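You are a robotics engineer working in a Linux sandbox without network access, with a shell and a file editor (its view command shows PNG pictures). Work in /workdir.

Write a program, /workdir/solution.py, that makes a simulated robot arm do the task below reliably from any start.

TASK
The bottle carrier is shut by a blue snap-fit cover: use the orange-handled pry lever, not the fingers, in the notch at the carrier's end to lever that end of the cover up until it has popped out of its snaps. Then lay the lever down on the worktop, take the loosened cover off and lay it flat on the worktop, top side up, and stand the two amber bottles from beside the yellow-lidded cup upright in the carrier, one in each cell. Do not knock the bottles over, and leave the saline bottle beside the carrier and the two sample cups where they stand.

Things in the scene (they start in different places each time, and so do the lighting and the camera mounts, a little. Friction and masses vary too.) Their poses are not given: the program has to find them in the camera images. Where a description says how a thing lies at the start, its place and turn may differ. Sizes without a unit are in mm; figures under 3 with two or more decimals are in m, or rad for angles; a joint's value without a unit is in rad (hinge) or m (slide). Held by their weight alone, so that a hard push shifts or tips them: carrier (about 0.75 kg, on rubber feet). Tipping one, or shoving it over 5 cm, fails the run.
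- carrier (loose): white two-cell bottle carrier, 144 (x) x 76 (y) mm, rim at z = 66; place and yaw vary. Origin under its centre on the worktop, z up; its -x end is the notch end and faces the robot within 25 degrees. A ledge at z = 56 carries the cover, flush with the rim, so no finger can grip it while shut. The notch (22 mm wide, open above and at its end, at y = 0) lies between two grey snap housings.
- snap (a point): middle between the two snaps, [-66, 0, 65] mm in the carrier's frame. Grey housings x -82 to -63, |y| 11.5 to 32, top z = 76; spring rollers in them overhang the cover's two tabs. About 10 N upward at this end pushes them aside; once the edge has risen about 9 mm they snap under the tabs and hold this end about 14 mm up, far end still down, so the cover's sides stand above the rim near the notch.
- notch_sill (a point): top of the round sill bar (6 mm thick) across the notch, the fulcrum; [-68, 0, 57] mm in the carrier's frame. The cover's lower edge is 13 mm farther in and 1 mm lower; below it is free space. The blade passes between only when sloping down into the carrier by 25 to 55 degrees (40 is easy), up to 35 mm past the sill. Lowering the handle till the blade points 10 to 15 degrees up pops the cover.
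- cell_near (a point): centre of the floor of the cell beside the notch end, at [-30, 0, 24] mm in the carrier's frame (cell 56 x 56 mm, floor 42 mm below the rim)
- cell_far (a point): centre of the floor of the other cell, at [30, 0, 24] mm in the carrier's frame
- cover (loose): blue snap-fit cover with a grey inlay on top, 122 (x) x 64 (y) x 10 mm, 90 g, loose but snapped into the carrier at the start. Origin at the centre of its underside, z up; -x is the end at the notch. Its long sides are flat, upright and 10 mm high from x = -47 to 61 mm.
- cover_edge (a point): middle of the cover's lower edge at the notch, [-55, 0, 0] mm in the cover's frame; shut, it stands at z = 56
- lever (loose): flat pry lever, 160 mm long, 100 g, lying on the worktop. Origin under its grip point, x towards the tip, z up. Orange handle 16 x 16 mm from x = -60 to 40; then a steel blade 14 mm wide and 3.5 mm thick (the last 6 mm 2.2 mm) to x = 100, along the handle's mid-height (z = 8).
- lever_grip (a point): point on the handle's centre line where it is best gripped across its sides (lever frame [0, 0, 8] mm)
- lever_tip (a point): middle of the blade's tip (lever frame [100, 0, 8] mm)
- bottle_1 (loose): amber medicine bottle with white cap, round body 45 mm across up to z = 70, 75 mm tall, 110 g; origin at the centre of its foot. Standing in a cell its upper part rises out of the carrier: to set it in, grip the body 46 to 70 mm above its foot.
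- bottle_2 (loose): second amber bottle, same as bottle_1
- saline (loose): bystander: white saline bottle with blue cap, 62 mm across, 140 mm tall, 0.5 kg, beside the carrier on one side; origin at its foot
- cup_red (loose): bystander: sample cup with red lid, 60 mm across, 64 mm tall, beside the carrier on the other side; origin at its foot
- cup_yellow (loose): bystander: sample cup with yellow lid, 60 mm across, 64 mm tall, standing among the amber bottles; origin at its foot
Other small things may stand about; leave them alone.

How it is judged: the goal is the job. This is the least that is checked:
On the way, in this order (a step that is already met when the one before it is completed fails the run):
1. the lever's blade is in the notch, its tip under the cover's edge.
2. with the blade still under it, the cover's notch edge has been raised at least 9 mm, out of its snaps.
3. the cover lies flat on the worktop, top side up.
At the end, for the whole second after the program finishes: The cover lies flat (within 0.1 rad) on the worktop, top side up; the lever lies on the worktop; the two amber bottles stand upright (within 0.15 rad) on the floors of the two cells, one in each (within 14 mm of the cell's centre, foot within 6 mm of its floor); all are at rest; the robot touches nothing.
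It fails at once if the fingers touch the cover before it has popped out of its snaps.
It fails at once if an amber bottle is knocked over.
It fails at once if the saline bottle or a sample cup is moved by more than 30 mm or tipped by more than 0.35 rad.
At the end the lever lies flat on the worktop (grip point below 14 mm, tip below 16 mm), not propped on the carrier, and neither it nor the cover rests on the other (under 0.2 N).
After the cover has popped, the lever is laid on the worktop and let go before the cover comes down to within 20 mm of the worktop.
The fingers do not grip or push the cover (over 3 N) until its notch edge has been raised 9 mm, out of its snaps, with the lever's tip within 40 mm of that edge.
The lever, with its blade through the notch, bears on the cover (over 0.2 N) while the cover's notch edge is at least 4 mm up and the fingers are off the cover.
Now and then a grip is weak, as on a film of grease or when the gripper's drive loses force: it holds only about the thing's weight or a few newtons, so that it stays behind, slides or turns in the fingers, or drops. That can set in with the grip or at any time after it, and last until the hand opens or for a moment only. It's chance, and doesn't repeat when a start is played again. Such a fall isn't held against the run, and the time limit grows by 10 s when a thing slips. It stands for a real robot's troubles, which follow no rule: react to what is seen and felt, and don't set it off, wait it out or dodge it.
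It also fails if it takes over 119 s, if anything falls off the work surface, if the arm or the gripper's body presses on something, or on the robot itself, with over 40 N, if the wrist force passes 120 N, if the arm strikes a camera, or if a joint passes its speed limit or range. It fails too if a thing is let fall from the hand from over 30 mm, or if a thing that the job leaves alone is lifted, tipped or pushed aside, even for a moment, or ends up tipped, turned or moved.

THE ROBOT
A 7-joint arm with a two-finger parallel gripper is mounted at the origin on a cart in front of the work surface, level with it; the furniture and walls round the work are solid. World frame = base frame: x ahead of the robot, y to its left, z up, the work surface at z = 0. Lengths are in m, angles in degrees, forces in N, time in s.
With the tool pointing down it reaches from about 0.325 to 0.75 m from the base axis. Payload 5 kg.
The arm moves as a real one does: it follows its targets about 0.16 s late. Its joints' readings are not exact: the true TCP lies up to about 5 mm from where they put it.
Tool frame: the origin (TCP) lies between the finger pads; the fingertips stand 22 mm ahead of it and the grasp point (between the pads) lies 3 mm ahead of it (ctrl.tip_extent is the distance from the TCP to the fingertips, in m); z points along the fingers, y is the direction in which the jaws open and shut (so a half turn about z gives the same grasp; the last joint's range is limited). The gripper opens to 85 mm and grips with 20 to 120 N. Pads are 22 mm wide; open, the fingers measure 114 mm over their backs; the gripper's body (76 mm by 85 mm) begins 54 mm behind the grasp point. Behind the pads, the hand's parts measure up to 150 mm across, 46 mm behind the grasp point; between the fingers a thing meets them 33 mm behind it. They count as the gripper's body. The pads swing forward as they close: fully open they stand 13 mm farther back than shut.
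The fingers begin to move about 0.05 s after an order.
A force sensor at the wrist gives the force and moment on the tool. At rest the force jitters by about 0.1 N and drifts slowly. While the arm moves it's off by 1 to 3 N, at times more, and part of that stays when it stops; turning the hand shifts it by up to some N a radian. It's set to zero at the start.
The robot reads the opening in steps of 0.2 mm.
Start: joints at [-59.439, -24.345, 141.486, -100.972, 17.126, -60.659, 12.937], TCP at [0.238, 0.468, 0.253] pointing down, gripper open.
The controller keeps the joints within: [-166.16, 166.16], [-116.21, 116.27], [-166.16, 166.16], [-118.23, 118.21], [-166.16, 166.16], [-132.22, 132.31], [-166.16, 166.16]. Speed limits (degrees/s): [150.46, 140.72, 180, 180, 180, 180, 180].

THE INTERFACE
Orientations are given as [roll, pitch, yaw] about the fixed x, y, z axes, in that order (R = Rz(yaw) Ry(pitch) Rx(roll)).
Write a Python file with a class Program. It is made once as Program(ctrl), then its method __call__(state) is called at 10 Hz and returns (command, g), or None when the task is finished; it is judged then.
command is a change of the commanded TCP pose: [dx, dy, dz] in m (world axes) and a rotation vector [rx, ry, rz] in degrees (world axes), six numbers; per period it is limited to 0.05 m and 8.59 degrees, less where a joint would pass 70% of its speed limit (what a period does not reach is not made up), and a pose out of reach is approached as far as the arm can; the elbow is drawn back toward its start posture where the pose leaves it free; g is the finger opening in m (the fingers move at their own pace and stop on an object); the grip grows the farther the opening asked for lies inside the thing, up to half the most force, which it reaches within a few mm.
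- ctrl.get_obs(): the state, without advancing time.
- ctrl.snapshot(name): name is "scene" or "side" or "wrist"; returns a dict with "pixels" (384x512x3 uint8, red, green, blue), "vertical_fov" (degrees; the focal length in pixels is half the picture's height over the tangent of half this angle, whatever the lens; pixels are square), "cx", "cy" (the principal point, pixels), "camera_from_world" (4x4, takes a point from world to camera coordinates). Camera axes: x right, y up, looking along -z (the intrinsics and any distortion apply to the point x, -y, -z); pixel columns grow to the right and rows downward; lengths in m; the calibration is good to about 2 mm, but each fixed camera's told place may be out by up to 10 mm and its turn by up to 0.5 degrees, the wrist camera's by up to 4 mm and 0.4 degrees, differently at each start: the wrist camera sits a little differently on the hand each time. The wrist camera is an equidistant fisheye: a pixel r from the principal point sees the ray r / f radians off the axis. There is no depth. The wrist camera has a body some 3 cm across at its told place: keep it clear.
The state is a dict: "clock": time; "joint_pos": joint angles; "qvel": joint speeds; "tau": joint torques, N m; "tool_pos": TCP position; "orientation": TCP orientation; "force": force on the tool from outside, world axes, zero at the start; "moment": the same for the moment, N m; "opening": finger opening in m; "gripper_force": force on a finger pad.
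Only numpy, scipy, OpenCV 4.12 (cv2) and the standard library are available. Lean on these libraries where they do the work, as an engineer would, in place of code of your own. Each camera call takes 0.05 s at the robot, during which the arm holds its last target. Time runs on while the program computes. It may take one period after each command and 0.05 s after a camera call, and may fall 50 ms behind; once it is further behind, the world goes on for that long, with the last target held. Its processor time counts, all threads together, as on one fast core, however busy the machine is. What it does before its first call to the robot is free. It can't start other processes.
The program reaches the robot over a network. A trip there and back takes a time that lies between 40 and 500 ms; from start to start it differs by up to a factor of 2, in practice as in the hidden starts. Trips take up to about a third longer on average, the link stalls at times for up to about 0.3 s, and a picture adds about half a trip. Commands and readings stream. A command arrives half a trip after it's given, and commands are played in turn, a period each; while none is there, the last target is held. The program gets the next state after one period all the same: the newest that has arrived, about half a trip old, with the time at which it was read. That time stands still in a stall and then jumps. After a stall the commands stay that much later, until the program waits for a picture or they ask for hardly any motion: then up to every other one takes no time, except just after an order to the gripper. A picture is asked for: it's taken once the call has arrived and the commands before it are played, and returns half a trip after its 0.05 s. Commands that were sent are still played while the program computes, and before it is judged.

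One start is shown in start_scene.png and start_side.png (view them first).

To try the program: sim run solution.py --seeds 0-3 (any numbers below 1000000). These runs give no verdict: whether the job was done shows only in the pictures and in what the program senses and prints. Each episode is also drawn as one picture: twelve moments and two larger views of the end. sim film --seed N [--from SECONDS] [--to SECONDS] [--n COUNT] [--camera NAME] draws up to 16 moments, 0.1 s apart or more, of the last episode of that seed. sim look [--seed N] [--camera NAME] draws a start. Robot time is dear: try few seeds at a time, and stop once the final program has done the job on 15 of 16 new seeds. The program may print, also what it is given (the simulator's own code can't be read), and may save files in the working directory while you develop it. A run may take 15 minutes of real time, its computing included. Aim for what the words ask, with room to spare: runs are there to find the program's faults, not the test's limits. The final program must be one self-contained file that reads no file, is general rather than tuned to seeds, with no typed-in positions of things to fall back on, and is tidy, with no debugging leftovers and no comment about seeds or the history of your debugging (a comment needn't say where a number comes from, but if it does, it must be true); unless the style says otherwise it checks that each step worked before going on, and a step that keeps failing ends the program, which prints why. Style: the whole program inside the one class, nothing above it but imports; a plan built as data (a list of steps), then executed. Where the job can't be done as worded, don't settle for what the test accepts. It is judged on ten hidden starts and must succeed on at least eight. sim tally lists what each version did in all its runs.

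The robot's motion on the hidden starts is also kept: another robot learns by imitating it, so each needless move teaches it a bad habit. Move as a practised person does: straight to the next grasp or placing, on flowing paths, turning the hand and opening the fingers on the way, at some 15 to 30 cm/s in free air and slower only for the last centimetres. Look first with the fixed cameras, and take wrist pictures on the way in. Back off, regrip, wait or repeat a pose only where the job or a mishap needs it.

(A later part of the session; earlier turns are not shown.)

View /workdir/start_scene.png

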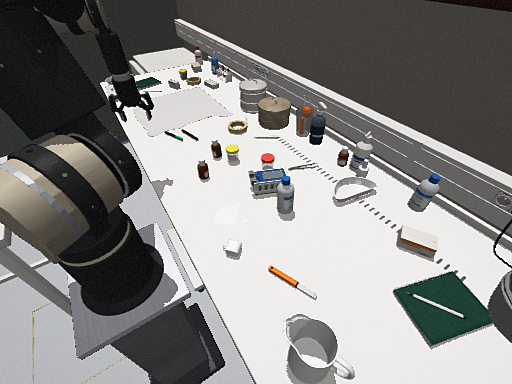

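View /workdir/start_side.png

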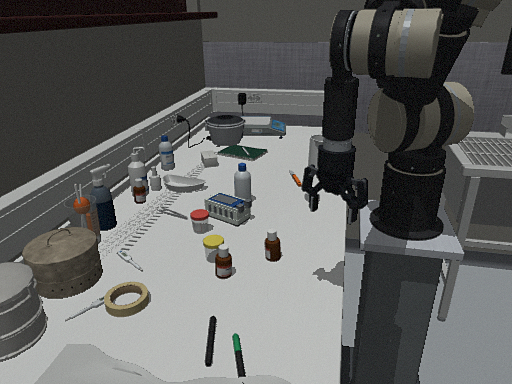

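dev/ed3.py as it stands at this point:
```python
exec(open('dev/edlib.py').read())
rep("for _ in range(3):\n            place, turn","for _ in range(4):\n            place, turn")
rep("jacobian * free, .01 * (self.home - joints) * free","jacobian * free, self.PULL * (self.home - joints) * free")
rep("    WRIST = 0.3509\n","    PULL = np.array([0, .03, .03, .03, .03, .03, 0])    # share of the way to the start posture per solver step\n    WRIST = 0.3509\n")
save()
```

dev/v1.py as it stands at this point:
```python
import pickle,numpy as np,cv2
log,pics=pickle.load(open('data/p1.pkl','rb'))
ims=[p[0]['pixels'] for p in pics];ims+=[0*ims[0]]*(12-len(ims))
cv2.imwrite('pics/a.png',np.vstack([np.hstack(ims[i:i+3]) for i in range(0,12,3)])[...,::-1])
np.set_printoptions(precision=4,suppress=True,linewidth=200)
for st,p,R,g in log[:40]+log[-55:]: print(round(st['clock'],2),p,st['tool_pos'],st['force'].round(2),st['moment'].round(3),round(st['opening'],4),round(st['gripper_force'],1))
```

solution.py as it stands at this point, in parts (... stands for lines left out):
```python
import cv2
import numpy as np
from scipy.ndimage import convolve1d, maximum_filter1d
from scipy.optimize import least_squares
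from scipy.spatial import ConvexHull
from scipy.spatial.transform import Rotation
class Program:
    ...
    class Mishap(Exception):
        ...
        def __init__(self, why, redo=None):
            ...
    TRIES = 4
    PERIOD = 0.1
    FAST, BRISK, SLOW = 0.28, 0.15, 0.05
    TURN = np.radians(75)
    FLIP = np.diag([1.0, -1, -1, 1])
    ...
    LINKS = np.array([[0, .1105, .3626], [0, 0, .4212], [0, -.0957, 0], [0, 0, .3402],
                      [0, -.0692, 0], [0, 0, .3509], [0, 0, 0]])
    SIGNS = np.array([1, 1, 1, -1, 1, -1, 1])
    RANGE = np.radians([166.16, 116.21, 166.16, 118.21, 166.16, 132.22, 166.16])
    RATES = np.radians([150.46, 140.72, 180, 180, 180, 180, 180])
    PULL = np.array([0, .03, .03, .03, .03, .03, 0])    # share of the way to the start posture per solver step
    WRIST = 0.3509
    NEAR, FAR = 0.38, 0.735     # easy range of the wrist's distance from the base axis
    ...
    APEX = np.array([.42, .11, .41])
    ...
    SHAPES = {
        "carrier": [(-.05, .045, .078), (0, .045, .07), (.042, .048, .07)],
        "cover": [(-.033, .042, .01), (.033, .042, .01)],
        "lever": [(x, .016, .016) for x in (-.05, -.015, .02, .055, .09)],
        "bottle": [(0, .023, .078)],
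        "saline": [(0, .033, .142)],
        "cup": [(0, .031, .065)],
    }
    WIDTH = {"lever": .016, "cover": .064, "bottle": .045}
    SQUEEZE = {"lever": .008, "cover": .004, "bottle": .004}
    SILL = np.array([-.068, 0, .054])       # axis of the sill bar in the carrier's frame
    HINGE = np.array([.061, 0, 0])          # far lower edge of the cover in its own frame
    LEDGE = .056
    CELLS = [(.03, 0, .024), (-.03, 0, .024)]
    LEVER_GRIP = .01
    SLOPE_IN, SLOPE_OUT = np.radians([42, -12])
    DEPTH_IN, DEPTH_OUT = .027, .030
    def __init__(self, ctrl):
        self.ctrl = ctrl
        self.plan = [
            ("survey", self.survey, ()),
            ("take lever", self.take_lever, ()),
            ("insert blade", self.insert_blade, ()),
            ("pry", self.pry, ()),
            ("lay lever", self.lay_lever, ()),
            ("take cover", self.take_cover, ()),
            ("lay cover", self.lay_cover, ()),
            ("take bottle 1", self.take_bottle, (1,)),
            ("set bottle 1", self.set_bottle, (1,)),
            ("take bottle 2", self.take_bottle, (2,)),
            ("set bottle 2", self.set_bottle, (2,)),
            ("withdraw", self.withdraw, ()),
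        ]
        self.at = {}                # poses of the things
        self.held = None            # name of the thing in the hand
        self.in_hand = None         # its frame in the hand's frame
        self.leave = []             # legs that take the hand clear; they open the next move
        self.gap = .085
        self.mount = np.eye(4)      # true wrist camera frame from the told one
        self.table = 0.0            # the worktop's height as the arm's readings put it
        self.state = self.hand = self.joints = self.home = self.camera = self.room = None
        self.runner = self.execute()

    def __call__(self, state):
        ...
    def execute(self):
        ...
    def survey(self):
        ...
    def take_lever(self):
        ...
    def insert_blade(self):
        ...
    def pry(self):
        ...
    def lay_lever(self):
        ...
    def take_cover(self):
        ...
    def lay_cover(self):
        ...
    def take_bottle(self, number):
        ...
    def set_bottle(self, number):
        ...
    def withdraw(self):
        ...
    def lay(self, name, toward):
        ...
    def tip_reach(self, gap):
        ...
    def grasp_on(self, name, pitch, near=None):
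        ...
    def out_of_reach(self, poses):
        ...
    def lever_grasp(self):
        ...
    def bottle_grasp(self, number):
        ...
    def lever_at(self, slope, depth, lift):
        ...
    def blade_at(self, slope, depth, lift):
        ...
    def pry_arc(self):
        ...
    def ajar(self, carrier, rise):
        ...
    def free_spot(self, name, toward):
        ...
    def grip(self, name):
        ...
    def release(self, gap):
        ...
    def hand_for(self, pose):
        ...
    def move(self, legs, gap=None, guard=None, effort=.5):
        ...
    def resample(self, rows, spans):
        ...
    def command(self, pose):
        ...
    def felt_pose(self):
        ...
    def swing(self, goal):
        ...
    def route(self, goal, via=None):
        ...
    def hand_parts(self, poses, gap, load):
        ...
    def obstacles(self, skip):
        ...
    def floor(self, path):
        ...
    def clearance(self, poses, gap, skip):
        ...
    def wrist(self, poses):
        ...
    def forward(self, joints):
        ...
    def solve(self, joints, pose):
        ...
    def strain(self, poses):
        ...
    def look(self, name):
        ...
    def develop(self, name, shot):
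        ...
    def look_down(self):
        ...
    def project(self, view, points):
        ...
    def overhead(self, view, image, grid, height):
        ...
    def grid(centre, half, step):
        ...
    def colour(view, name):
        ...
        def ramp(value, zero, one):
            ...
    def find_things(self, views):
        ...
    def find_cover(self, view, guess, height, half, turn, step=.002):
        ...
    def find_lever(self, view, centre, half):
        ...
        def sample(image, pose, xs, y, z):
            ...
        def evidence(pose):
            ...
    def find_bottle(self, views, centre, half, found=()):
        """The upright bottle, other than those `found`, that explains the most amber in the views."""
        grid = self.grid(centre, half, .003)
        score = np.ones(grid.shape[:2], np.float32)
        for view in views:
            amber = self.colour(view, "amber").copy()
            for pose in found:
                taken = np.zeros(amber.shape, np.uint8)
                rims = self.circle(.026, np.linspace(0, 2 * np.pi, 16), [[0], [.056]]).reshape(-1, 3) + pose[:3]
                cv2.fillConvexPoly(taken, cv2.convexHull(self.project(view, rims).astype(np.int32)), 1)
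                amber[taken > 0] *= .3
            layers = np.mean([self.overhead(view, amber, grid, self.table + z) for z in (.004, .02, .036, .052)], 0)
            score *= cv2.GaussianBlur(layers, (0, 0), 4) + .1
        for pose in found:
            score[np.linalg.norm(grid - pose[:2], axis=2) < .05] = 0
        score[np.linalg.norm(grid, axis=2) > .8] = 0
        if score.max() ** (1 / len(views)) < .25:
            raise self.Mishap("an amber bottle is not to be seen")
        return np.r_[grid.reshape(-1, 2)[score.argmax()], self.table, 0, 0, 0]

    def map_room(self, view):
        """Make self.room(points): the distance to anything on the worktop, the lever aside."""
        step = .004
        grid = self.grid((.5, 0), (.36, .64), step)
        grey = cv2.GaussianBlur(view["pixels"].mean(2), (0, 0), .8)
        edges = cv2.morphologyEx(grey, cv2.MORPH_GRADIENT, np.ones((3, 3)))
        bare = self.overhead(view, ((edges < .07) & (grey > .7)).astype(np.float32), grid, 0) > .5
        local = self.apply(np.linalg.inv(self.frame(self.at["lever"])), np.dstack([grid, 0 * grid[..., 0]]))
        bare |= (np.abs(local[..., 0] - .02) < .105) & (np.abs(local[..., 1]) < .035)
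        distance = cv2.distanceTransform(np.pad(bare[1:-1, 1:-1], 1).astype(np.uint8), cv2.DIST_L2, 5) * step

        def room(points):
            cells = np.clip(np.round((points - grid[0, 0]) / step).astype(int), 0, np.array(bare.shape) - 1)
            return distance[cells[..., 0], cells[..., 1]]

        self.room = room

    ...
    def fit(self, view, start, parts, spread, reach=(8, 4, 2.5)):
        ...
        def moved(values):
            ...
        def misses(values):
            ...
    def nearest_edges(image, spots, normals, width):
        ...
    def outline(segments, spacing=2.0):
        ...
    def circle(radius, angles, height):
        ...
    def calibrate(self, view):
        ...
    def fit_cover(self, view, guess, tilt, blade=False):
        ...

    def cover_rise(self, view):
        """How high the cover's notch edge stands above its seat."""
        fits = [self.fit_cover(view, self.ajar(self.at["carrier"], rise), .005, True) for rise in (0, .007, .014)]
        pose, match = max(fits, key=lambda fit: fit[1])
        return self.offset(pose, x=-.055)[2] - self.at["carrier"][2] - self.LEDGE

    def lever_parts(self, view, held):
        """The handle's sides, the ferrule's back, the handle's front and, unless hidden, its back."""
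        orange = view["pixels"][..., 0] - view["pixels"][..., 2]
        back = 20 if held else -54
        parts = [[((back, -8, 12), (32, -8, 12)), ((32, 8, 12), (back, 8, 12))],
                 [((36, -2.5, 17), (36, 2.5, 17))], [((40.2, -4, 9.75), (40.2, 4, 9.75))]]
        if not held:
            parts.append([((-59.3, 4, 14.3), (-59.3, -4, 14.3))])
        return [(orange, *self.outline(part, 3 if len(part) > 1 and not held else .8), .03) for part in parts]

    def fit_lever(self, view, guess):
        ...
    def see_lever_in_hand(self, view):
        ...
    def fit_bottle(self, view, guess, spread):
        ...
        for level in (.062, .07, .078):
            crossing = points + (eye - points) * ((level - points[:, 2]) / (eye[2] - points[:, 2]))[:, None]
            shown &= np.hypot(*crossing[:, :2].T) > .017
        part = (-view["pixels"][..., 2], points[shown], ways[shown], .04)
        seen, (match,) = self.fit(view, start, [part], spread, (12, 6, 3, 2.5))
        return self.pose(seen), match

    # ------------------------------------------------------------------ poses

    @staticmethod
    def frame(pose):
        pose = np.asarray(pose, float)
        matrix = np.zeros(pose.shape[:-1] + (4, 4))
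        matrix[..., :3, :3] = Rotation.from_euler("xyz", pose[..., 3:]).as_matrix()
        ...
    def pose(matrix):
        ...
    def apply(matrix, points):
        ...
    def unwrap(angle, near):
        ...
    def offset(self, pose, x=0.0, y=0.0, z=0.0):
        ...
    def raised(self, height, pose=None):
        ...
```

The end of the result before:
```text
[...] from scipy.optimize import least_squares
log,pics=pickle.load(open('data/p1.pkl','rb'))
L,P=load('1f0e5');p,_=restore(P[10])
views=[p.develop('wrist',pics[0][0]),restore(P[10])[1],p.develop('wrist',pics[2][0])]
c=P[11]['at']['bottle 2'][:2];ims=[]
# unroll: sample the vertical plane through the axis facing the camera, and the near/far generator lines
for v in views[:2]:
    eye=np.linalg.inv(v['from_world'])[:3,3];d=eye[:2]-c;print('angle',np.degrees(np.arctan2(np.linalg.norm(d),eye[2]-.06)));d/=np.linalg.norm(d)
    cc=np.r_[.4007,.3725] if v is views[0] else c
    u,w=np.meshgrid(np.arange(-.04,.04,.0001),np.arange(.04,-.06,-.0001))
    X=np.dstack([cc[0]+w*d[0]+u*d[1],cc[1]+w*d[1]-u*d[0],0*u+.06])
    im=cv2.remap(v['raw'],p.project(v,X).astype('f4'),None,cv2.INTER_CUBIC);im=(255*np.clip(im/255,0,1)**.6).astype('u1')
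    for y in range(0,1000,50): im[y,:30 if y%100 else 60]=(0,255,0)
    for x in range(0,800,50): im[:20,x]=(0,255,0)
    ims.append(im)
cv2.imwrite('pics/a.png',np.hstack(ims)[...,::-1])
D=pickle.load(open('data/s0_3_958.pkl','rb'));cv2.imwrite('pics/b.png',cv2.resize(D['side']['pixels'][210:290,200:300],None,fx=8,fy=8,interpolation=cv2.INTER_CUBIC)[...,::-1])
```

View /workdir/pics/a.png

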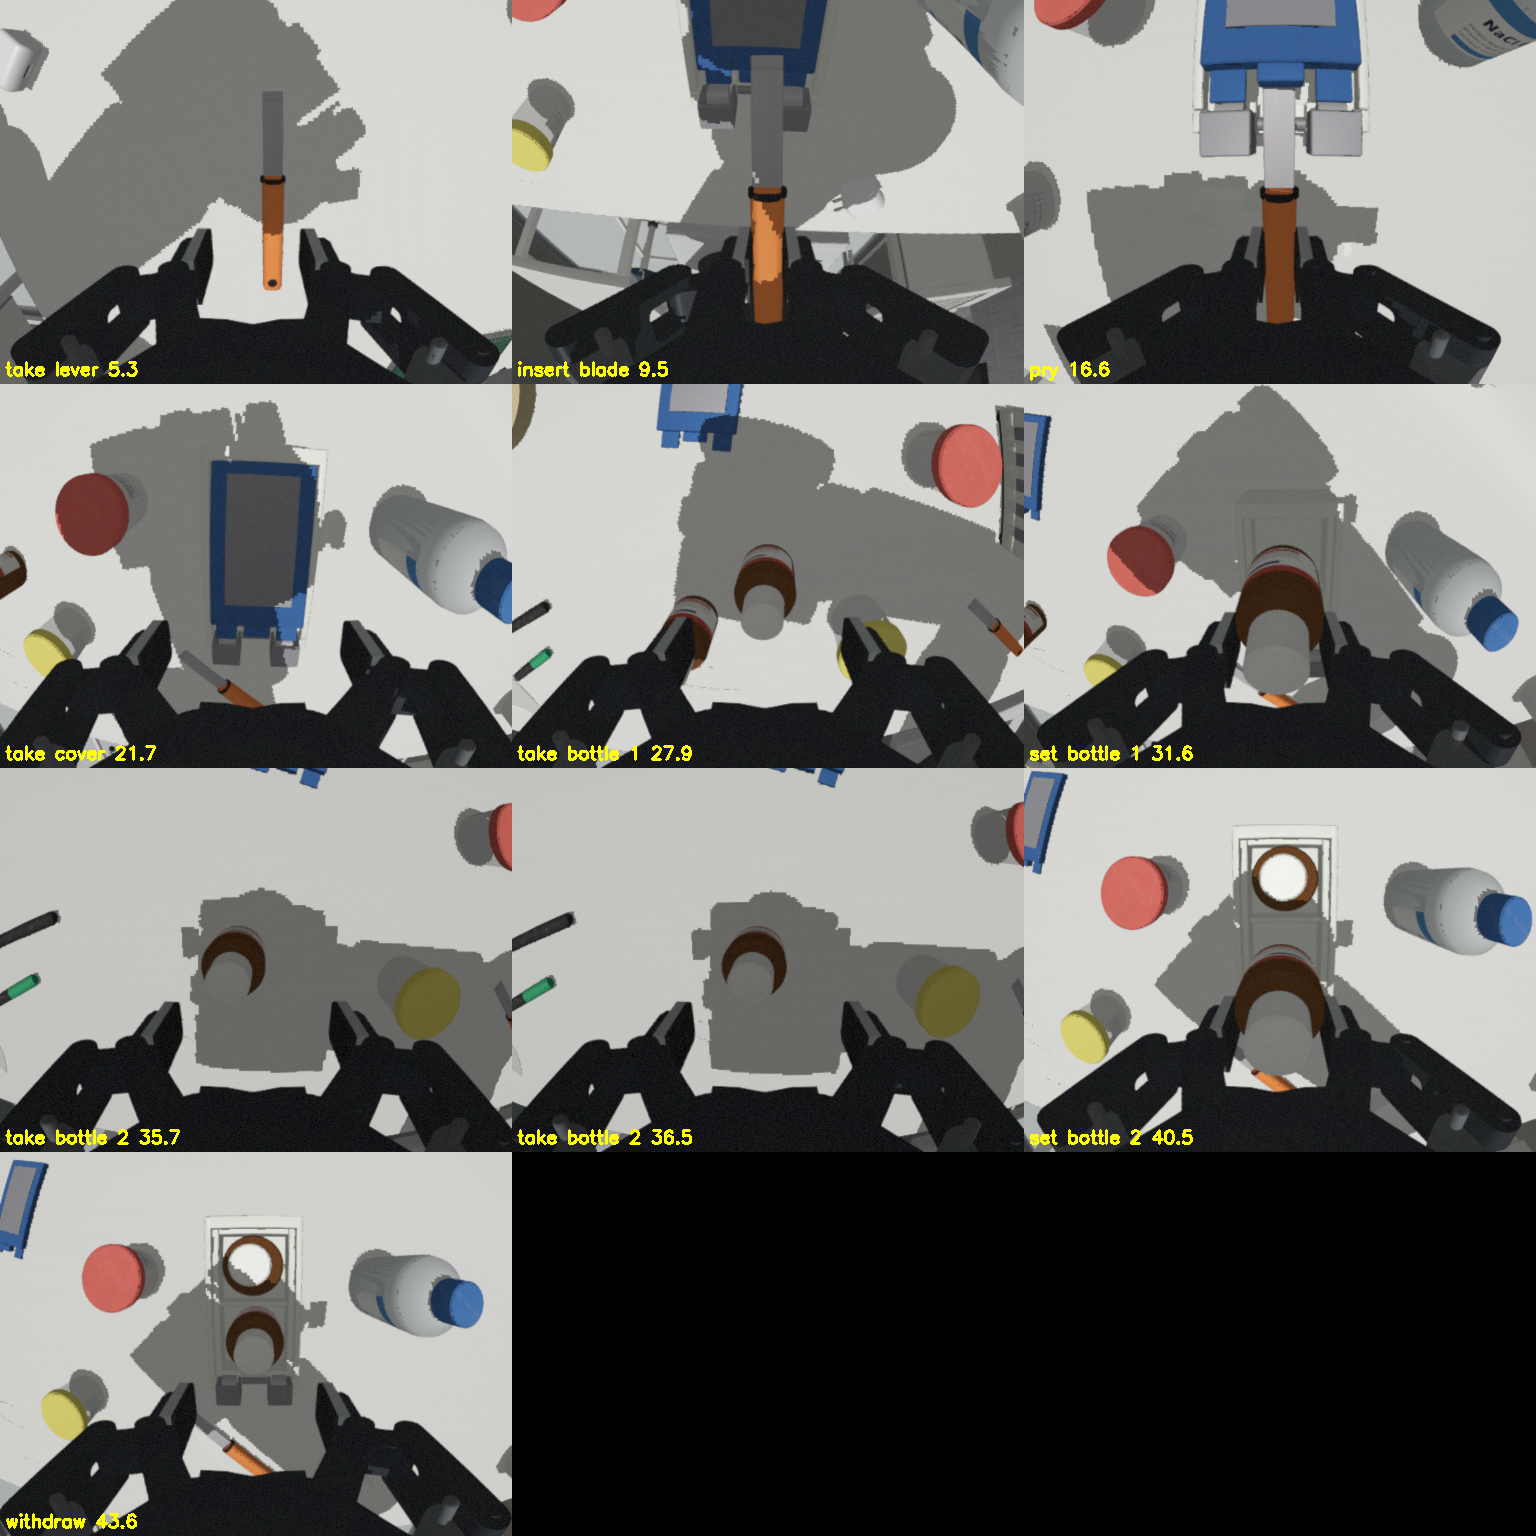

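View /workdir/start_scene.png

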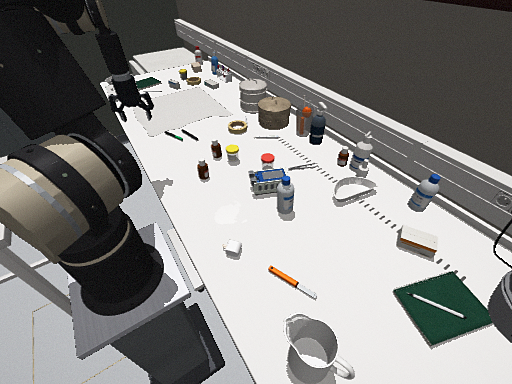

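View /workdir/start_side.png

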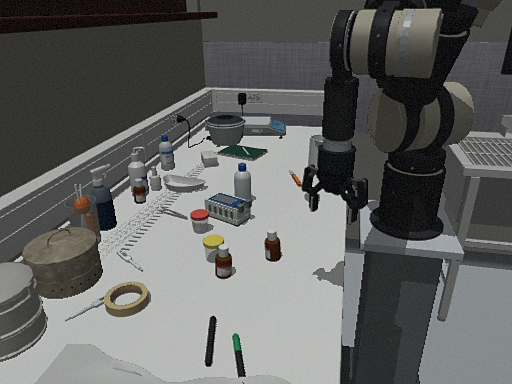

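```bash
cd /workdir && cp solution.py dev/v2_solution.py && cat > dev/ed4.py <<'EOF'
exec(open('dev/edlib.py').read())
between("    def lever_parts(", "    # ------------------------------------------------------------------ poses", '''    def lever_parts(self, view, back):
        """The handle's sides from `back` mm on, the black ferrule's two edges and the hanging hole."""
        red = view["pixels"][..., 0].copy()
        orange = red - view["pixels"][..., 2]
        angles = np.linspace(0, 2 * np.pi, 16, endpoint=False)
        return [(orange, *self.outline([((back, -8, 12), (32, -8, 12)), ((32, 8, 12), (back, 8, 12))], 2.5), .03),
                (red, *self.outline([((36, -4, 17), (36, 4, 17)), ((39, 4, 17), (39, -4, 17))], 1), .03),
                (red, self.circle(.0036, angles, .016) - [.0506, 0, 0], self.circle(1, angles - np.pi / 2, 0), .03)]

    def fit_lever(self, view, guess):
        """The flat pose of the lever."""
        parts = self.lever_parts(view, -54)
        seen, _ = self.fit(view, self.frame(guess), parts, [.005, .005, .001, 0, 0, .05], (9, 5))
        seen, matches = self.fit(view, seen, parts, [.005, .005, .004, 0, 0, .05], (4, 2.5, 2))
        return self.pose(seen), min(matches)

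    def fit_bottle(self, view, guesses, spread):
        """The bottle's pose from its shoulder's outline and the foot of its cap, tried from each guess."""
        best = None
        for guess in guesses:
            start = self.frame(guess)
            eye = np.linalg.inv(view["from_world"] @ start)[:3, 3]
            facing = np.arctan2(eye[1], eye[0])
            wide = np.arccos(min(.5, .0222 / np.hypot(*eye[:2])))
            shoulder, cap = np.linspace(wide, 2 * np.pi - wide, 40) + facing, np.linspace(-1.3, 1.3, 16) + facing
            rim = self.circle(.0222, shoulder, .058)
            shown = np.ones(len(rim), bool)
            for level in (.073, .085, .098):
                crossing = rim + (eye - rim) * (level - .058) / (eye[2] - .058)
                shown &= np.hypot(*crossing[:, :2].T) > .0155
            dark = -view["pixels"][..., 2]
            parts = [(dark, rim[shown], self.circle(1, shoulder[shown] + np.pi / 2, 0), .04),
                     (dark, self.circle(.01325, cap, .073), self.circle(1, cap - np.pi / 2, 0), .04)]
            seen, matches = self.fit(view, start, parts, spread, (9, 5, 2.5))
            if best is None or np.mean(matches) > best[1]:
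                best = self.pose(seen), np.mean(matches)
            if best[1] > .85:
                break
        return best

''')
rep('''for z in (.004, .02, .036, .052)], 0)''','''for z in levels], 0)''')
rep('''            layers = np.mean(''','''            levels = (.045, .055, .065) if view["fisheye"] else (.004, .02, .036, .052)
            layers = np.mean(''')
save()
EOF
python3 dev/ed4.py; cat > dev/t9.py <<'EOF'
exec(open('dev/ld.py').read())
ims=[];rng=np.random.default_rng(0)
def crop(p,v,c,pts,s=50):
    u=p.project(v,np.array([c]))[0].astype(int);im=np.pad(v['raw'],((99,99),(99,99),(0,0)))[u[1]-s+99:u[1]+s+99,u[0]-s+99:u[0]+s+99];k=300/2/s
    im=(255*np.clip(cv2.resize(im,(300,300),interpolation=cv2.INTER_CUBIC)/255,0,1)**.6).astype('u1')
    for q in p.project(v,pts): cv2.circle(im,tuple(((q-u+s+.5)*k).astype(int).tolist()),1,(0,255,0),-1)
    ims.append(im)
for tag in '1f0e5 da940 c59d6 1e1b9'.split():
    L,P=load(tag)
    for q in P[3:]:
        p,v=restore(q)
        if q['step']=='take lever':
            r=p.find_lever(v,p.at['lever'][:2],.12);r[2]=0;a,m=p.fit_lever(v,r);print(tag,'lever',(a-r)[:3]*1e3,np.degrees(a-r)[5].round(1),m)
            for i in range(4):
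                b,m=p.fit_lever(v,r+rng.normal(size=6)*[.002,.002,.003,0,0,.02]);print('      ',(b-a)[:3]*1e3,m)
            crop(p,v,p.offset(a,x=-.01)[:3],p.apply(p.frame(a),np.vstack([x[1] for x in p.lever_parts(v,-54)])),80)
        if q['step'].startswith('take bottle'):
            n=q['step'][5:];r=p.find_bottle([v],p.at[n][:2],.04);t=time.process_time();a,m=p.fit_bottle(v,[r],[.01,.01,.001,0,0,0]);print(tag,n,(p.at[n]-a)[:2]*1e3,(a-r)[:3]*1e3,m,time.process_time()-t)
            A=np.linspace(0,6.28,30);crop(p,v,a[:3]+[0,0,.06],p.apply(p.frame(a),np.vstack([p.circle(.0222,A,.058),p.circle(.01325,A,.073)])))
        if q['step'].startswith('set bottle'):
            r=p.pose(v['hand']@p.in_hand);a,m=p.fit_bottle(v,[p.offset(r,z=-d) for d in(0,.006,.012)],[.003,.001,.004,0,0,0]);print(tag,q['step'],(a-r)[:3]*1e3,m)
            A=np.linspace(0,6.28,30);crop(p,v,a[:3]+[0,0,.06],p.apply(p.frame(a),np.vstack([p.circle(.0222,A,.058),p.circle(.01325,A,.073)])),80)
ims+=[0*ims[0]]*(-len(ims)%5)
cv2.imwrite('pics/a.png',np.vstack([np.hstack(ims[i:i+5]) for i in range(0,len(ims),5)])[...,::-1])
EOF
python3 dev/t9.py
```

View /workdir/pics/a.png

```text
1f0e5 lever [-0.34 -1.8   2.58] -360.1 1.0
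       [-0.   -0.    0.01] 1.0
       [ 0.  0. -0.] 1.0
       [ 0.  0. -0.] 1.0
       [0. 0. 0.] 1.0
1f0e5 bottle 1 [-16.34   1.67] [-4.66  4.33  0.72] 0.35 0.00907441100000006
1f0e5 set bottle 1 [ 6.46 -2.53  2.87] 0.675
1f0e5 bottle 2 [-12.31  10.5 ] [ -2.69  -1.5  -12.33] 0.2 0.010177753000000012
1f0e5 set bottle 2 [ 3.73 -1.36  2.93] 0.725
da940 lever [ 0.01 -0.45 -0.11] -360.1 1.0
       [-0.    0.01 -0.02] 1.0
       [ 0.    0.   -0.01] 1.0
       [ 0.  0. -0.] 1.0
       [ 0.   -0.01  0.01] 1.0
da940 bottle 1 [-21.38  -3.19] [ 3.38  0.19 -3.66] 0.25625 0.01123483599999986
da940 set bottle 1 [6.38 2.79 1.01] 0.65
da940 bottle 2 [ 3.78 -3.87] [-12.78  -8.13  -0.12] 1.0 0.014414482999999922
da940 set bottle 2 [1.75 1.19 2.07] 0.5375
c59d6 lever [ 0.86 -0.    0.62] -359.9 1.0
       [ 0.01 -0.    0.02] 1.0
       [ 0.   -0.    0.01] 1.0
       [ 0.   -0.    0.02] 1.0
       [ 0.   -0.    0.02] 1.0
1e1b9 lever [0.38 1.5  1.84] 0.2 1.0
       [0.   0.01 0.03] 1.0
       [-0.  0.  0.] 1.0
       [0.   0.01 0.01] 1.0
       [-0.  0.  0.] 1.0
1e1b9 bottle 1 [ 0.77 -3.94] [-9.77  3.94 -4.9 ] 0.225 0.01074560499999988
1e1b9 set bottle 1 [ 7.98  0.7  -1.56] 0.625
1e1b9 bottle 2 [-21.49  -3.97] [ 3.49 -2.03 -0.05] 0.30625 0.009768543000000074
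1e1b9 bottle 2 [-13.16  -9.82] [ -4.84   3.82 -14.71] 0.2875 0.010279672999999878
1e1b9 set bottle 2 [7.95 0.33 2.09] 0.65
```

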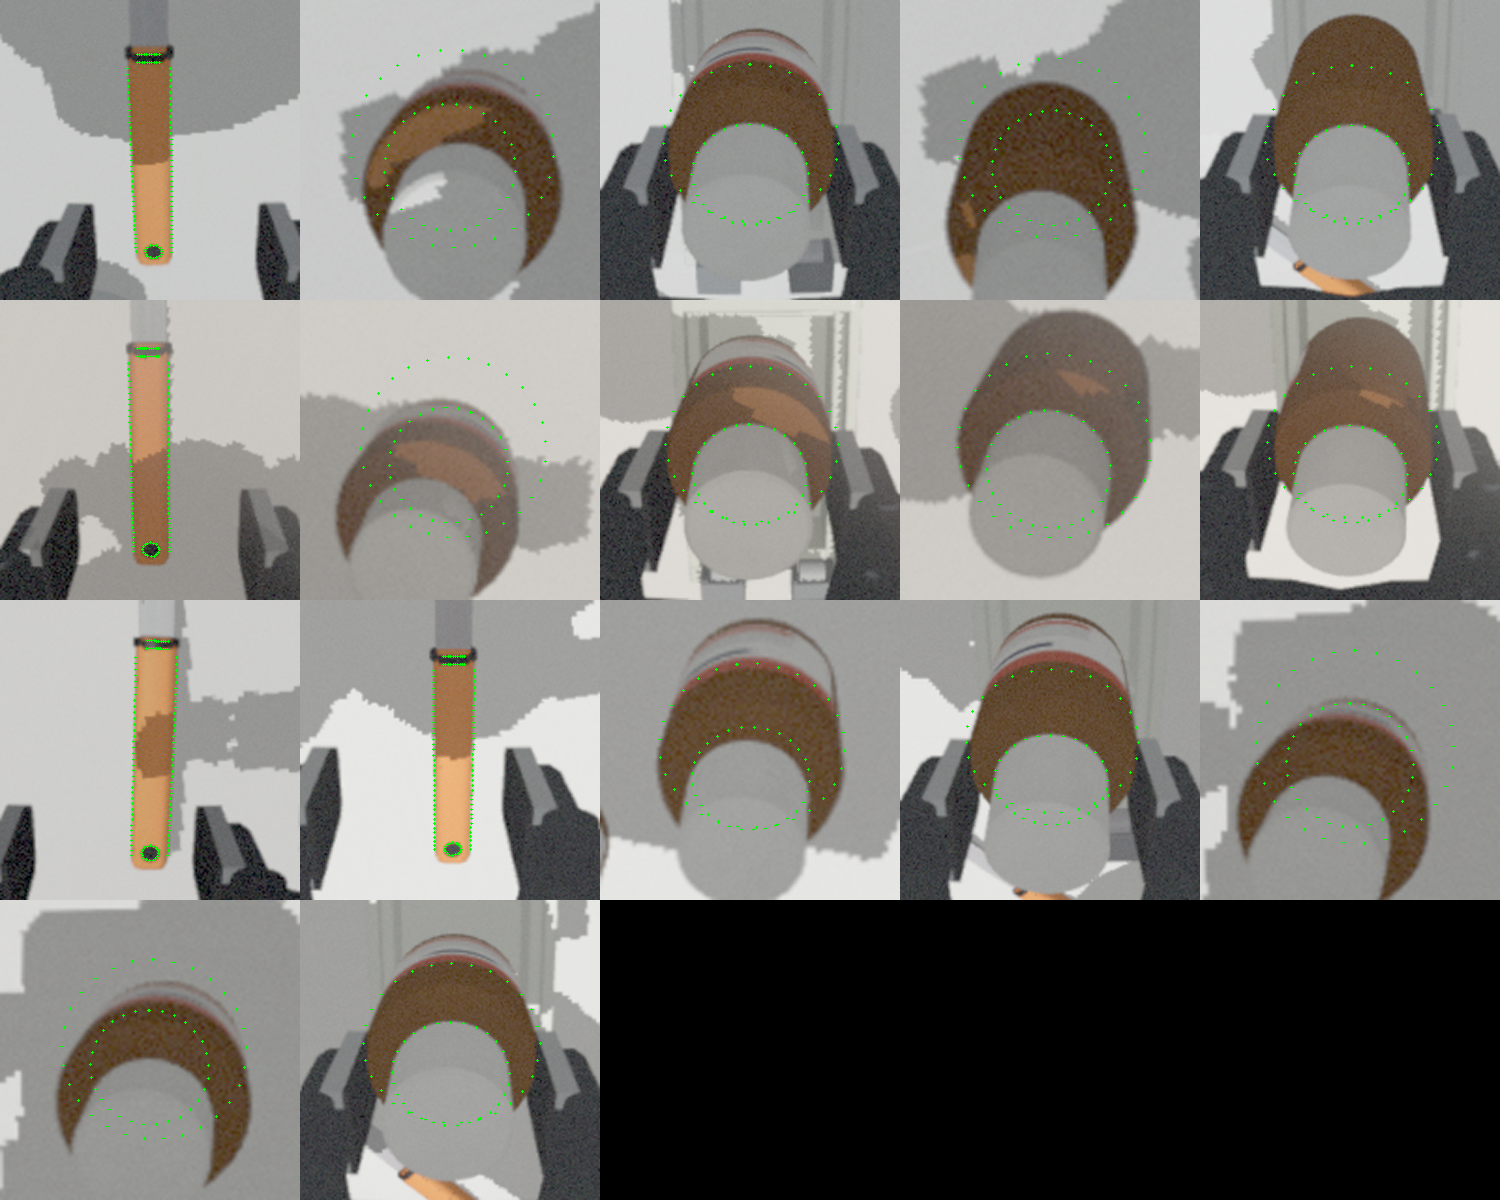

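```bash
cd /workdir && cat > dev/ed5.py <<'EOF'
exec(open('dev/edlib.py').read())
rep('''            levels = (.045, .055, .065) if view["fisheye"] else (.004, .02, .036, .052)
''','')
rep('''for z in levels], 0)''','''for z in (.004, .02, .036, .052)], 0)''')
rep('''    def map_room(''','''    def spot_bottle(self, view, guess, half):
        """The place near `guess` where an amber shoulder rings a white cap in a wrist view."""
        angles = np.linspace(0, 2 * np.pi, 16, endpoint=False)
        rings = np.vstack([self.circle(.018, angles, .064), self.circle(.009, angles, .08),
                           self.circle(.028, angles, .058)])
        places = self.grid(guess[:2], half, .003).reshape(-1, 2)
        places = np.c_[places, np.full(len(places), guess[2])]
        spots = self.project(view, places[:, None] + rings).astype(np.float32)
        score = cv2.remap(self.colour(view, "amber"), spots, None, cv2.INTER_LINEAR) @ np.repeat([1, -1, -.5], 16)
        return np.r_[places[score.argmax()], 0, 0, 0]

    def map_room(''')
save()
EOF
python3 dev/ed5.py; sed -i 's/r=p.find_bottle(\[v\],p.at\[n\]\[:2\],.04)/r=p.spot_bottle(v,p.at[n],.04)/' dev/t9.py; python3 dev/t9.py | grep bottle
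cat > dev/t10.py <<'EOF'
exec(open('dev/ld.py').read())
for tag in '1e1b9 c59d6'.split():
  L,P=load(tag)
  for q in P[3:]:
    t=q['st']['clock'];print(q['step'],round(t,2),(q['st']['tool_pos']-q['hand'][:3])*1e3,np.abs(q['st']['qvel']).max().round(1))
    for st,h,*_ in [l for l in L if l[0]['clock']>t-.01][:7]: print('      ',round(st['clock']-t,2),(st['tool_pos']-q['hand'][:3])*1e3,np.abs(st['qvel']).max().round(1),'cmd',(h-q['hand'])[:3]*1e3)
EOF
python3 dev/t10.py
```

```text
1f0e5 bottle 1 [-7.66  0.86] [1.66 2.14 0.81] 0.975 0.00757322699999996
1f0e5 set bottle 1 [ 6.46 -2.53  2.87] 0.675
1f0e5 bottle 2 [0.68 3.07] [-3.68 -0.07  0.24] 1.0 0.008612820000000188
1f0e5 set bottle 2 [ 3.73 -1.36  2.93] 0.725
da940 bottle 1 [-5.19 -2.78] [-0.81 -0.22  0.13] 1.0 0.007745308000000062
da940 set bottle 1 [6.38 2.79 1.01] 0.65
da940 bottle 2 [ 3.67 -3.94] [-3.67 -2.06 -0.  ] 1.0 0.008999210000000035
da940 set bottle 2 [1.75 1.19 2.07] 0.5375
1e1b9 bottle 1 [ 1.75 -4.55] [-1.75 -1.45  1.54] 0.825 0.007768348000000147
1e1b9 set bottle 1 [ 7.98  0.7  -1.56] 0.625
1e1b9 bottle 2 [-5.65 -8.73] [-3.35 -0.27  0.88] 0.95 0.008213939000000003
1e1b9 bottle 2 [-5.65 -8.88] [-3.35 -0.12  0.74] 0.975 0.00858106000000003
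1e1b9 set bottle 2 [7.95 0.33 2.09] 0.65
take lever 5.33 [-1.37  3.19 -1.26] 3.3
       0.1 [0.27 0.46 1.67] 3.4 cmd [  1.44  -2.22 -14.75]
       0.19 [ 0.86 -0.89  3.15] 0.6 cmd [  2.47  -3.86 -25.95]
       0.3 [ 0.8  -1.3   2.28] 2.2 cmd [  3.38  -5.44 -37.25]
       0.38 [ 1.08 -1.97 -0.71] 6.5 cmd [  3.86  -6.56 -46.39]
       0.5 [ 1.17 -2.91 -9.24] 9.4 cmd [  4.01  -7.31 -53.8 ]
       0.59 [  1.85  -3.18 -17.94] 11.4 cmd [  3.96  -7.87 -60.25]
       0.68 [  2.73  -3.8  -27.92] 12.1 cmd [  3.89  -8.32 -65.83]
insert blade 9.47 [-1.05 -0.21 -1.58] 7.5
       0.08 [-0.12 -0.58  0.24] 3.3 cmd [-10.17   0.24  -1.94]
       0.18 [ 0.71 -1.45  2.08] 1.2 cmd [-17.21   0.35  -3.84]
       0.28 [ 1.04 -1.42  2.75] 1.7 cmd [-23.57   0.37  -6.48]
       0.39 [-0.67 -0.76  2.53] 5.9 cmd [-28.12   0.27  -9.69]
       0.49 [-4.91  0.19  0.87] 8.1 cmd [-31.57   0.09 -13.26]
       0.6 [-11.55   0.41  -2.48] 8.5 cmd [-34.39  -0.1  -16.9 ]
       0.7 [-18.26   0.39  -5.67] 6.8 cmd [-36.33  -0.23 -20.38]
pry 16.6 [1.95 0.33 0.7 ] 1.5
       0.12 [ 2.12 -0.08  0.86] 0.5 cmd [0. 0. 0.]
       0.22 [2.13 0.03 0.89] 0.6 cmd [0. 0. 0.]
       0.32 [2.03 0.16 0.77] 0.5 cmd [0. 0. 0.]
       0.42 [1.88 0.28 0.63] 0.2 cmd [0. 0. 0.]
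       0.51 [1.84 0.35 0.57] 0.1 cmd [0. 0. 0.]
       0.62 [1.82 0.36 0.57] 0.0 cmd [0. 0. 0.]
       0.7 [1.83 0.36 0.57] 0.0 cmd [0. 0. 0.]
take cover 21.73 [-4.02 -0.37 -1.62] 10.8
       0.09 [-2.14 -1.88  0.73] 4.1 cmd [ -7.19  -0.7  -13.44]
       0.19 [-1.68 -1.36  1.47] 1.4 cmd [-12.22  -1.2  -23.46]
       0.3 [-1.7   0.21  0.63] 7.5 cmd [-16.53  -1.62 -33.35]
       0.38 [-3.43  1.65 -3.42] 20.7 cmd [-18.68  -1.83 -41.04]
       0.49 [ -7.53   2.46 -11.07] 24.5 cmd [-19.4   -1.9  -47.27]
       0.6 [-11.45   0.49 -18.54] 20.7 cmd [-19.4   -1.9  -52.15]
       0.7 [-14.49  -1.39 -25.3 ] 21.0 cmd [-19.4   -1.9  -55.82]
take bottle 1 27.93 [ 2.03 -1.06  1.71] 3.0
       0.09 [-0.82 -0.47 -0.68] 2.5 cmd [ -4.02   2.55 -13.79]
       0.19 [-2.3  -0.22 -2.23] 0.6 cmd [ -6.08   3.85 -23.86]
       0.27 [-2.55 -0.04 -2.25] 0.4 cmd [ -7.29   4.62 -34.25]
       0.38 [-2.96  0.67 -3.08] 4.5 cmd [ -7.65   4.85 -43.94]
       0.49 [-3.61  1.71 -7.43] 7.4 cmd [ -7.65   4.85 -52.28]
       0.6 [ -5.61   2.7  -16.55] 9.1 cmd [ -7.65   4.85 -58.54]
       0.69 [ -7.69   3.42 -26.54] 9.4 cmd [ -7.65   4.85 -61.66]
set bottle 1 31.63 [-2.31  0.46  0.24] 3.0
       0.09 [-1.94  0.26  0.17] 1.2 cmd [ 0.    0.   -7.53]
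       0.2 [-1.66  0.3   0.29] 0.4 cmd [  0.     0.   -13.56]
       0.29 [-1.59  0.06  0.2 ] 0.6 cmd [  0.     0.   -20.38]
       0.38 [-1.31 -0.59 -0.76] 2.6 cmd [  0.     0.   -27.56]
       0.48 [-1.05 -0.68 -3.84] 4.0 cmd [  0.    0.  -35.4]
       0.59 [ -1.51  -0.63 -10.19] 5.0 cmd [  0.     0.   -43.59]
       0.68 [ -1.73  -0.46 -15.48] 5.8 cmd [  0.     0.   -51.27]
take bottle 2 35.73 [-2.09 -1.32  0.05] 3.1
       0.08 [-1.24 -1.66 -0.22] 1.4 cmd [0. 0. 0.]
       0.2 [-0.68 -1.79 -0.15] 0.4 cmd [0. 0. 0.]
       0.28 [-0.52 -1.77 -0.09] 0.2 cmd [0. 0. 0.]
       0.39 [-0.48 -1.82 -0.2 ] 0.4 cmd [ 0.17  2.23 -5.93]
       0.85 [-1.53 -0.34 -0.49] 0.1 cmd [  0.37   4.96 -14.36]
       0.98 [-1.53 -0.3  -0.47] 0.1 cmd [  0.57   7.6  -24.86]
       1.08 [-1.31 -0.18 -0.53] 2.5 cmd [  0.68   9.16 -35.65]
take bottle 2 36.48 [-1.51 -0.44 -0.53] 0.3
       0.09 [-1.53 -0.34 -0.49] 0.1 cmd [  0.37   4.96 -14.36]
       0.23 [-1.53 -0.3  -0.47] 0.1 cmd [  0.57   7.6  -24.86]
       0.33 [-1.31 -0.18 -0.53] 2.5 cmd [  0.68   9.16 -35.65]
       0.42 [-0.67  0.81 -2.71] 6.5 cmd [  0.72   9.66 -45.65]
       0.51 [-0.48  2.48 -8.12] 9.5 cmd [  0.72   9.66 -54.22]
       0.62 [ -1.34   5.52 -19.88] 12.6 cmd [  0.72   9.66 -60.64]
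       0.73 [ -2.37   8.   -30.87] 11.2 cmd [  0.72   9.66 -63.86]
set bottle 2 40.5 [-3.12  2.18 -1.23] 2.0
       0.09 [-2.35  1.64 -0.92] 1.7 cmd [ 0.    0.   -7.53]
       0.2 [-1.54  0.81  0.3 ] 1.5 cmd [  0.     0.   -13.56]
       0.3 [-1.24  0.32  0.61] 1.2 cmd [  0.     0.   -20.38]
       0.41 [-0.94 -0.69 -1.06] 3.5 cmd [  0.     0.   -27.56]
       0.51 [-1.13 -1.29 -5.09] 5.7 cmd [  0.    0.  -35.4]
       0.6 [ -1.52  -0.98 -10.34] 6.9 cmd [  0.     0.   -43.59]
       0.69 [ -1.88  -0.41 -16.14] 7.6 cmd [  0.     0.   -51.27]
withdraw 43.62 [-1.61 -0.71 -1.66] 1.8
take lever 5.72 [-1.18  4.78  0.78] 2.7
       0.07 [-0.29  3.02  2.32] 3.3 cmd [  3.    -1.78 -14.91]
       0.19 [0.35 1.04 4.16] 0.5 cmd [  5.22  -3.09 -26.33]
       0.29 [0.24 0.99 3.73] 1.2 cmd [  7.26  -4.29 -37.95]
       0.41 [0.62 0.9  1.76] 5.4 cmd [  8.54  -5.02 -47.49]
       0.5 [ 1.61 -0.07 -2.58] 10.1 cmd [  9.17  -5.34 -55.23]
       0.61 [  3.08  -0.87 -12.01] 14.2 cmd [  9.41  -5.42 -61.92]
       0.71 [  4.46  -0.34 -23.26] 15.2 cmd [  9.54  -5.44 -67.64]
insert blade 10.15 [-0.87  3.46  1.19] 4.5
       0.1 [0.01 1.48 2.96] 1.7 cmd [-9.22  3.39 -2.47]
       0.19 [0.44 0.81 3.79] 0.7 cmd [-15.08   5.52  -4.9 ]
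       0.3 [0.44 0.73 3.58] 0.8 cmd [-19.97   7.27  -8.13]
       0.39 [-0.07  0.61  3.02] 3.7 cmd [-23.57   8.51 -11.74]
       0.5 [-2.81  1.66  2.42] 7.8 cmd [-26.47   9.49 -15.52]
       0.59 [-6.94  4.14  0.52] 8.3 cmd [-28.65  10.23 -19.15]
       0.68 [-12.17   6.92  -2.84] 8.0 cmd [-29.49  10.51 -22.52]
pry 17.45 [1.53 1.53 2.6 ] 0.5
       0.09 [1.48 1.58 2.57] 0.7 cmd [0. 0. 0.]
       0.21 [1.33 2.1  2.35] 0.6 cmd [0. 0. 0.]
       0.28 [1.2  2.32 2.15] 0.4 cmd [0. 0. 0.]
       0.39 [1.1  2.47 2.04] 0.1 cmd [0. 0. 0.]
       0.5 [1.08 2.45 2.03] 0.0 cmd [0. 0. 0.]
       0.61 [1.08 2.45 2.01] 0.0 cmd [0. 0. 0.]
       0.69 [1.08 2.47 2.03] 0.0 cmd [0. 0. 0.]
insert blade 20.48 [-5.24  2.85 -5.22] 6.7
       0.16 [-1.82 -0.64  1.29] 2.4 cmd [0. 0. 0.]
       0.26 [-0.9  -0.8   2.58] 1.0 cmd [0. 0. 0.]
       0.36 [-0.95 -0.58  1.7 ] 1.9 cmd [0. 0. 0.]
       0.44 [-1.17 -0.43  0.42] 3.3 cmd [0. 0. 0.]
       1.11 [-1.28 -0.54 -0.6 ] 0.3 cmd [0. 0. 0.]
       1.21 [-1.26 -0.47 -0.54] 0.2 cmd [0. 0. 0.]
       1.31 [-1.24 -0.36 -0.52] 0.4 cmd [0. 0. 0.]
insert blade 21.43 [-1.18 -0.55 -0.47] 2.1
       0.16 [-1.28 -0.54 -0.6 ] 0.3 cmd [0. 0. 0.]
       0.26 [-1.26 -0.47 -0.54] 0.2 cmd [0. 0. 0.]
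       0.36 [-1.24 -0.36 -0.52] 0.4 cmd [0. 0. 0.]
       0.41 [-1.23 -0.33 -0.49] 0.8 cmd [0. 0. 0.]
       1.02 [-1.34 -0.58 -0.82] 0.3 cmd [0. 0. 0.]
       1.12 [-1.36 -0.58 -0.82] 1.3 cmd [0. 0. 0.]
       1.21 [-1.34 -0.5  -0.78] 0.8 cmd [0. 0. 0.]
insert blade 22.36 [-1.31 -0.51 -0.82] 1.1
       0.09 [-1.34 -0.58 -0.82] 0.3 cmd [0. 0. 0.]
       0.18 [-1.36 -0.58 -0.82] 1.3 cmd [0. 0. 0.]
       0.27 [-1.34 -0.5  -0.78] 0.8 cmd [0. 0. 0.]
       0.39 [-1.3  -0.24 -0.65] 2.3 cmd [0. 0. 0.]
       0.48 [-1.14  0.32 -0.17] 4.6 cmd [0. 0. 0.]
       0.59 [-0.97  0.43  0.17] 4.3 cmd [0. 0. 0.]
       1.18 [-1.26 -0.32 -0.56] 0.3 cmd [0. 0. 0.]
insert blade 23.4 [-1.23 -0.19 -0.58] 1.3
       0.13 [-1.26 -0.32 -0.56] 0.3 cmd [0. 0. 0.]
       0.23 [-1.26 -0.34 -0.56] 0.6 cmd [0. 0. 0.]
```

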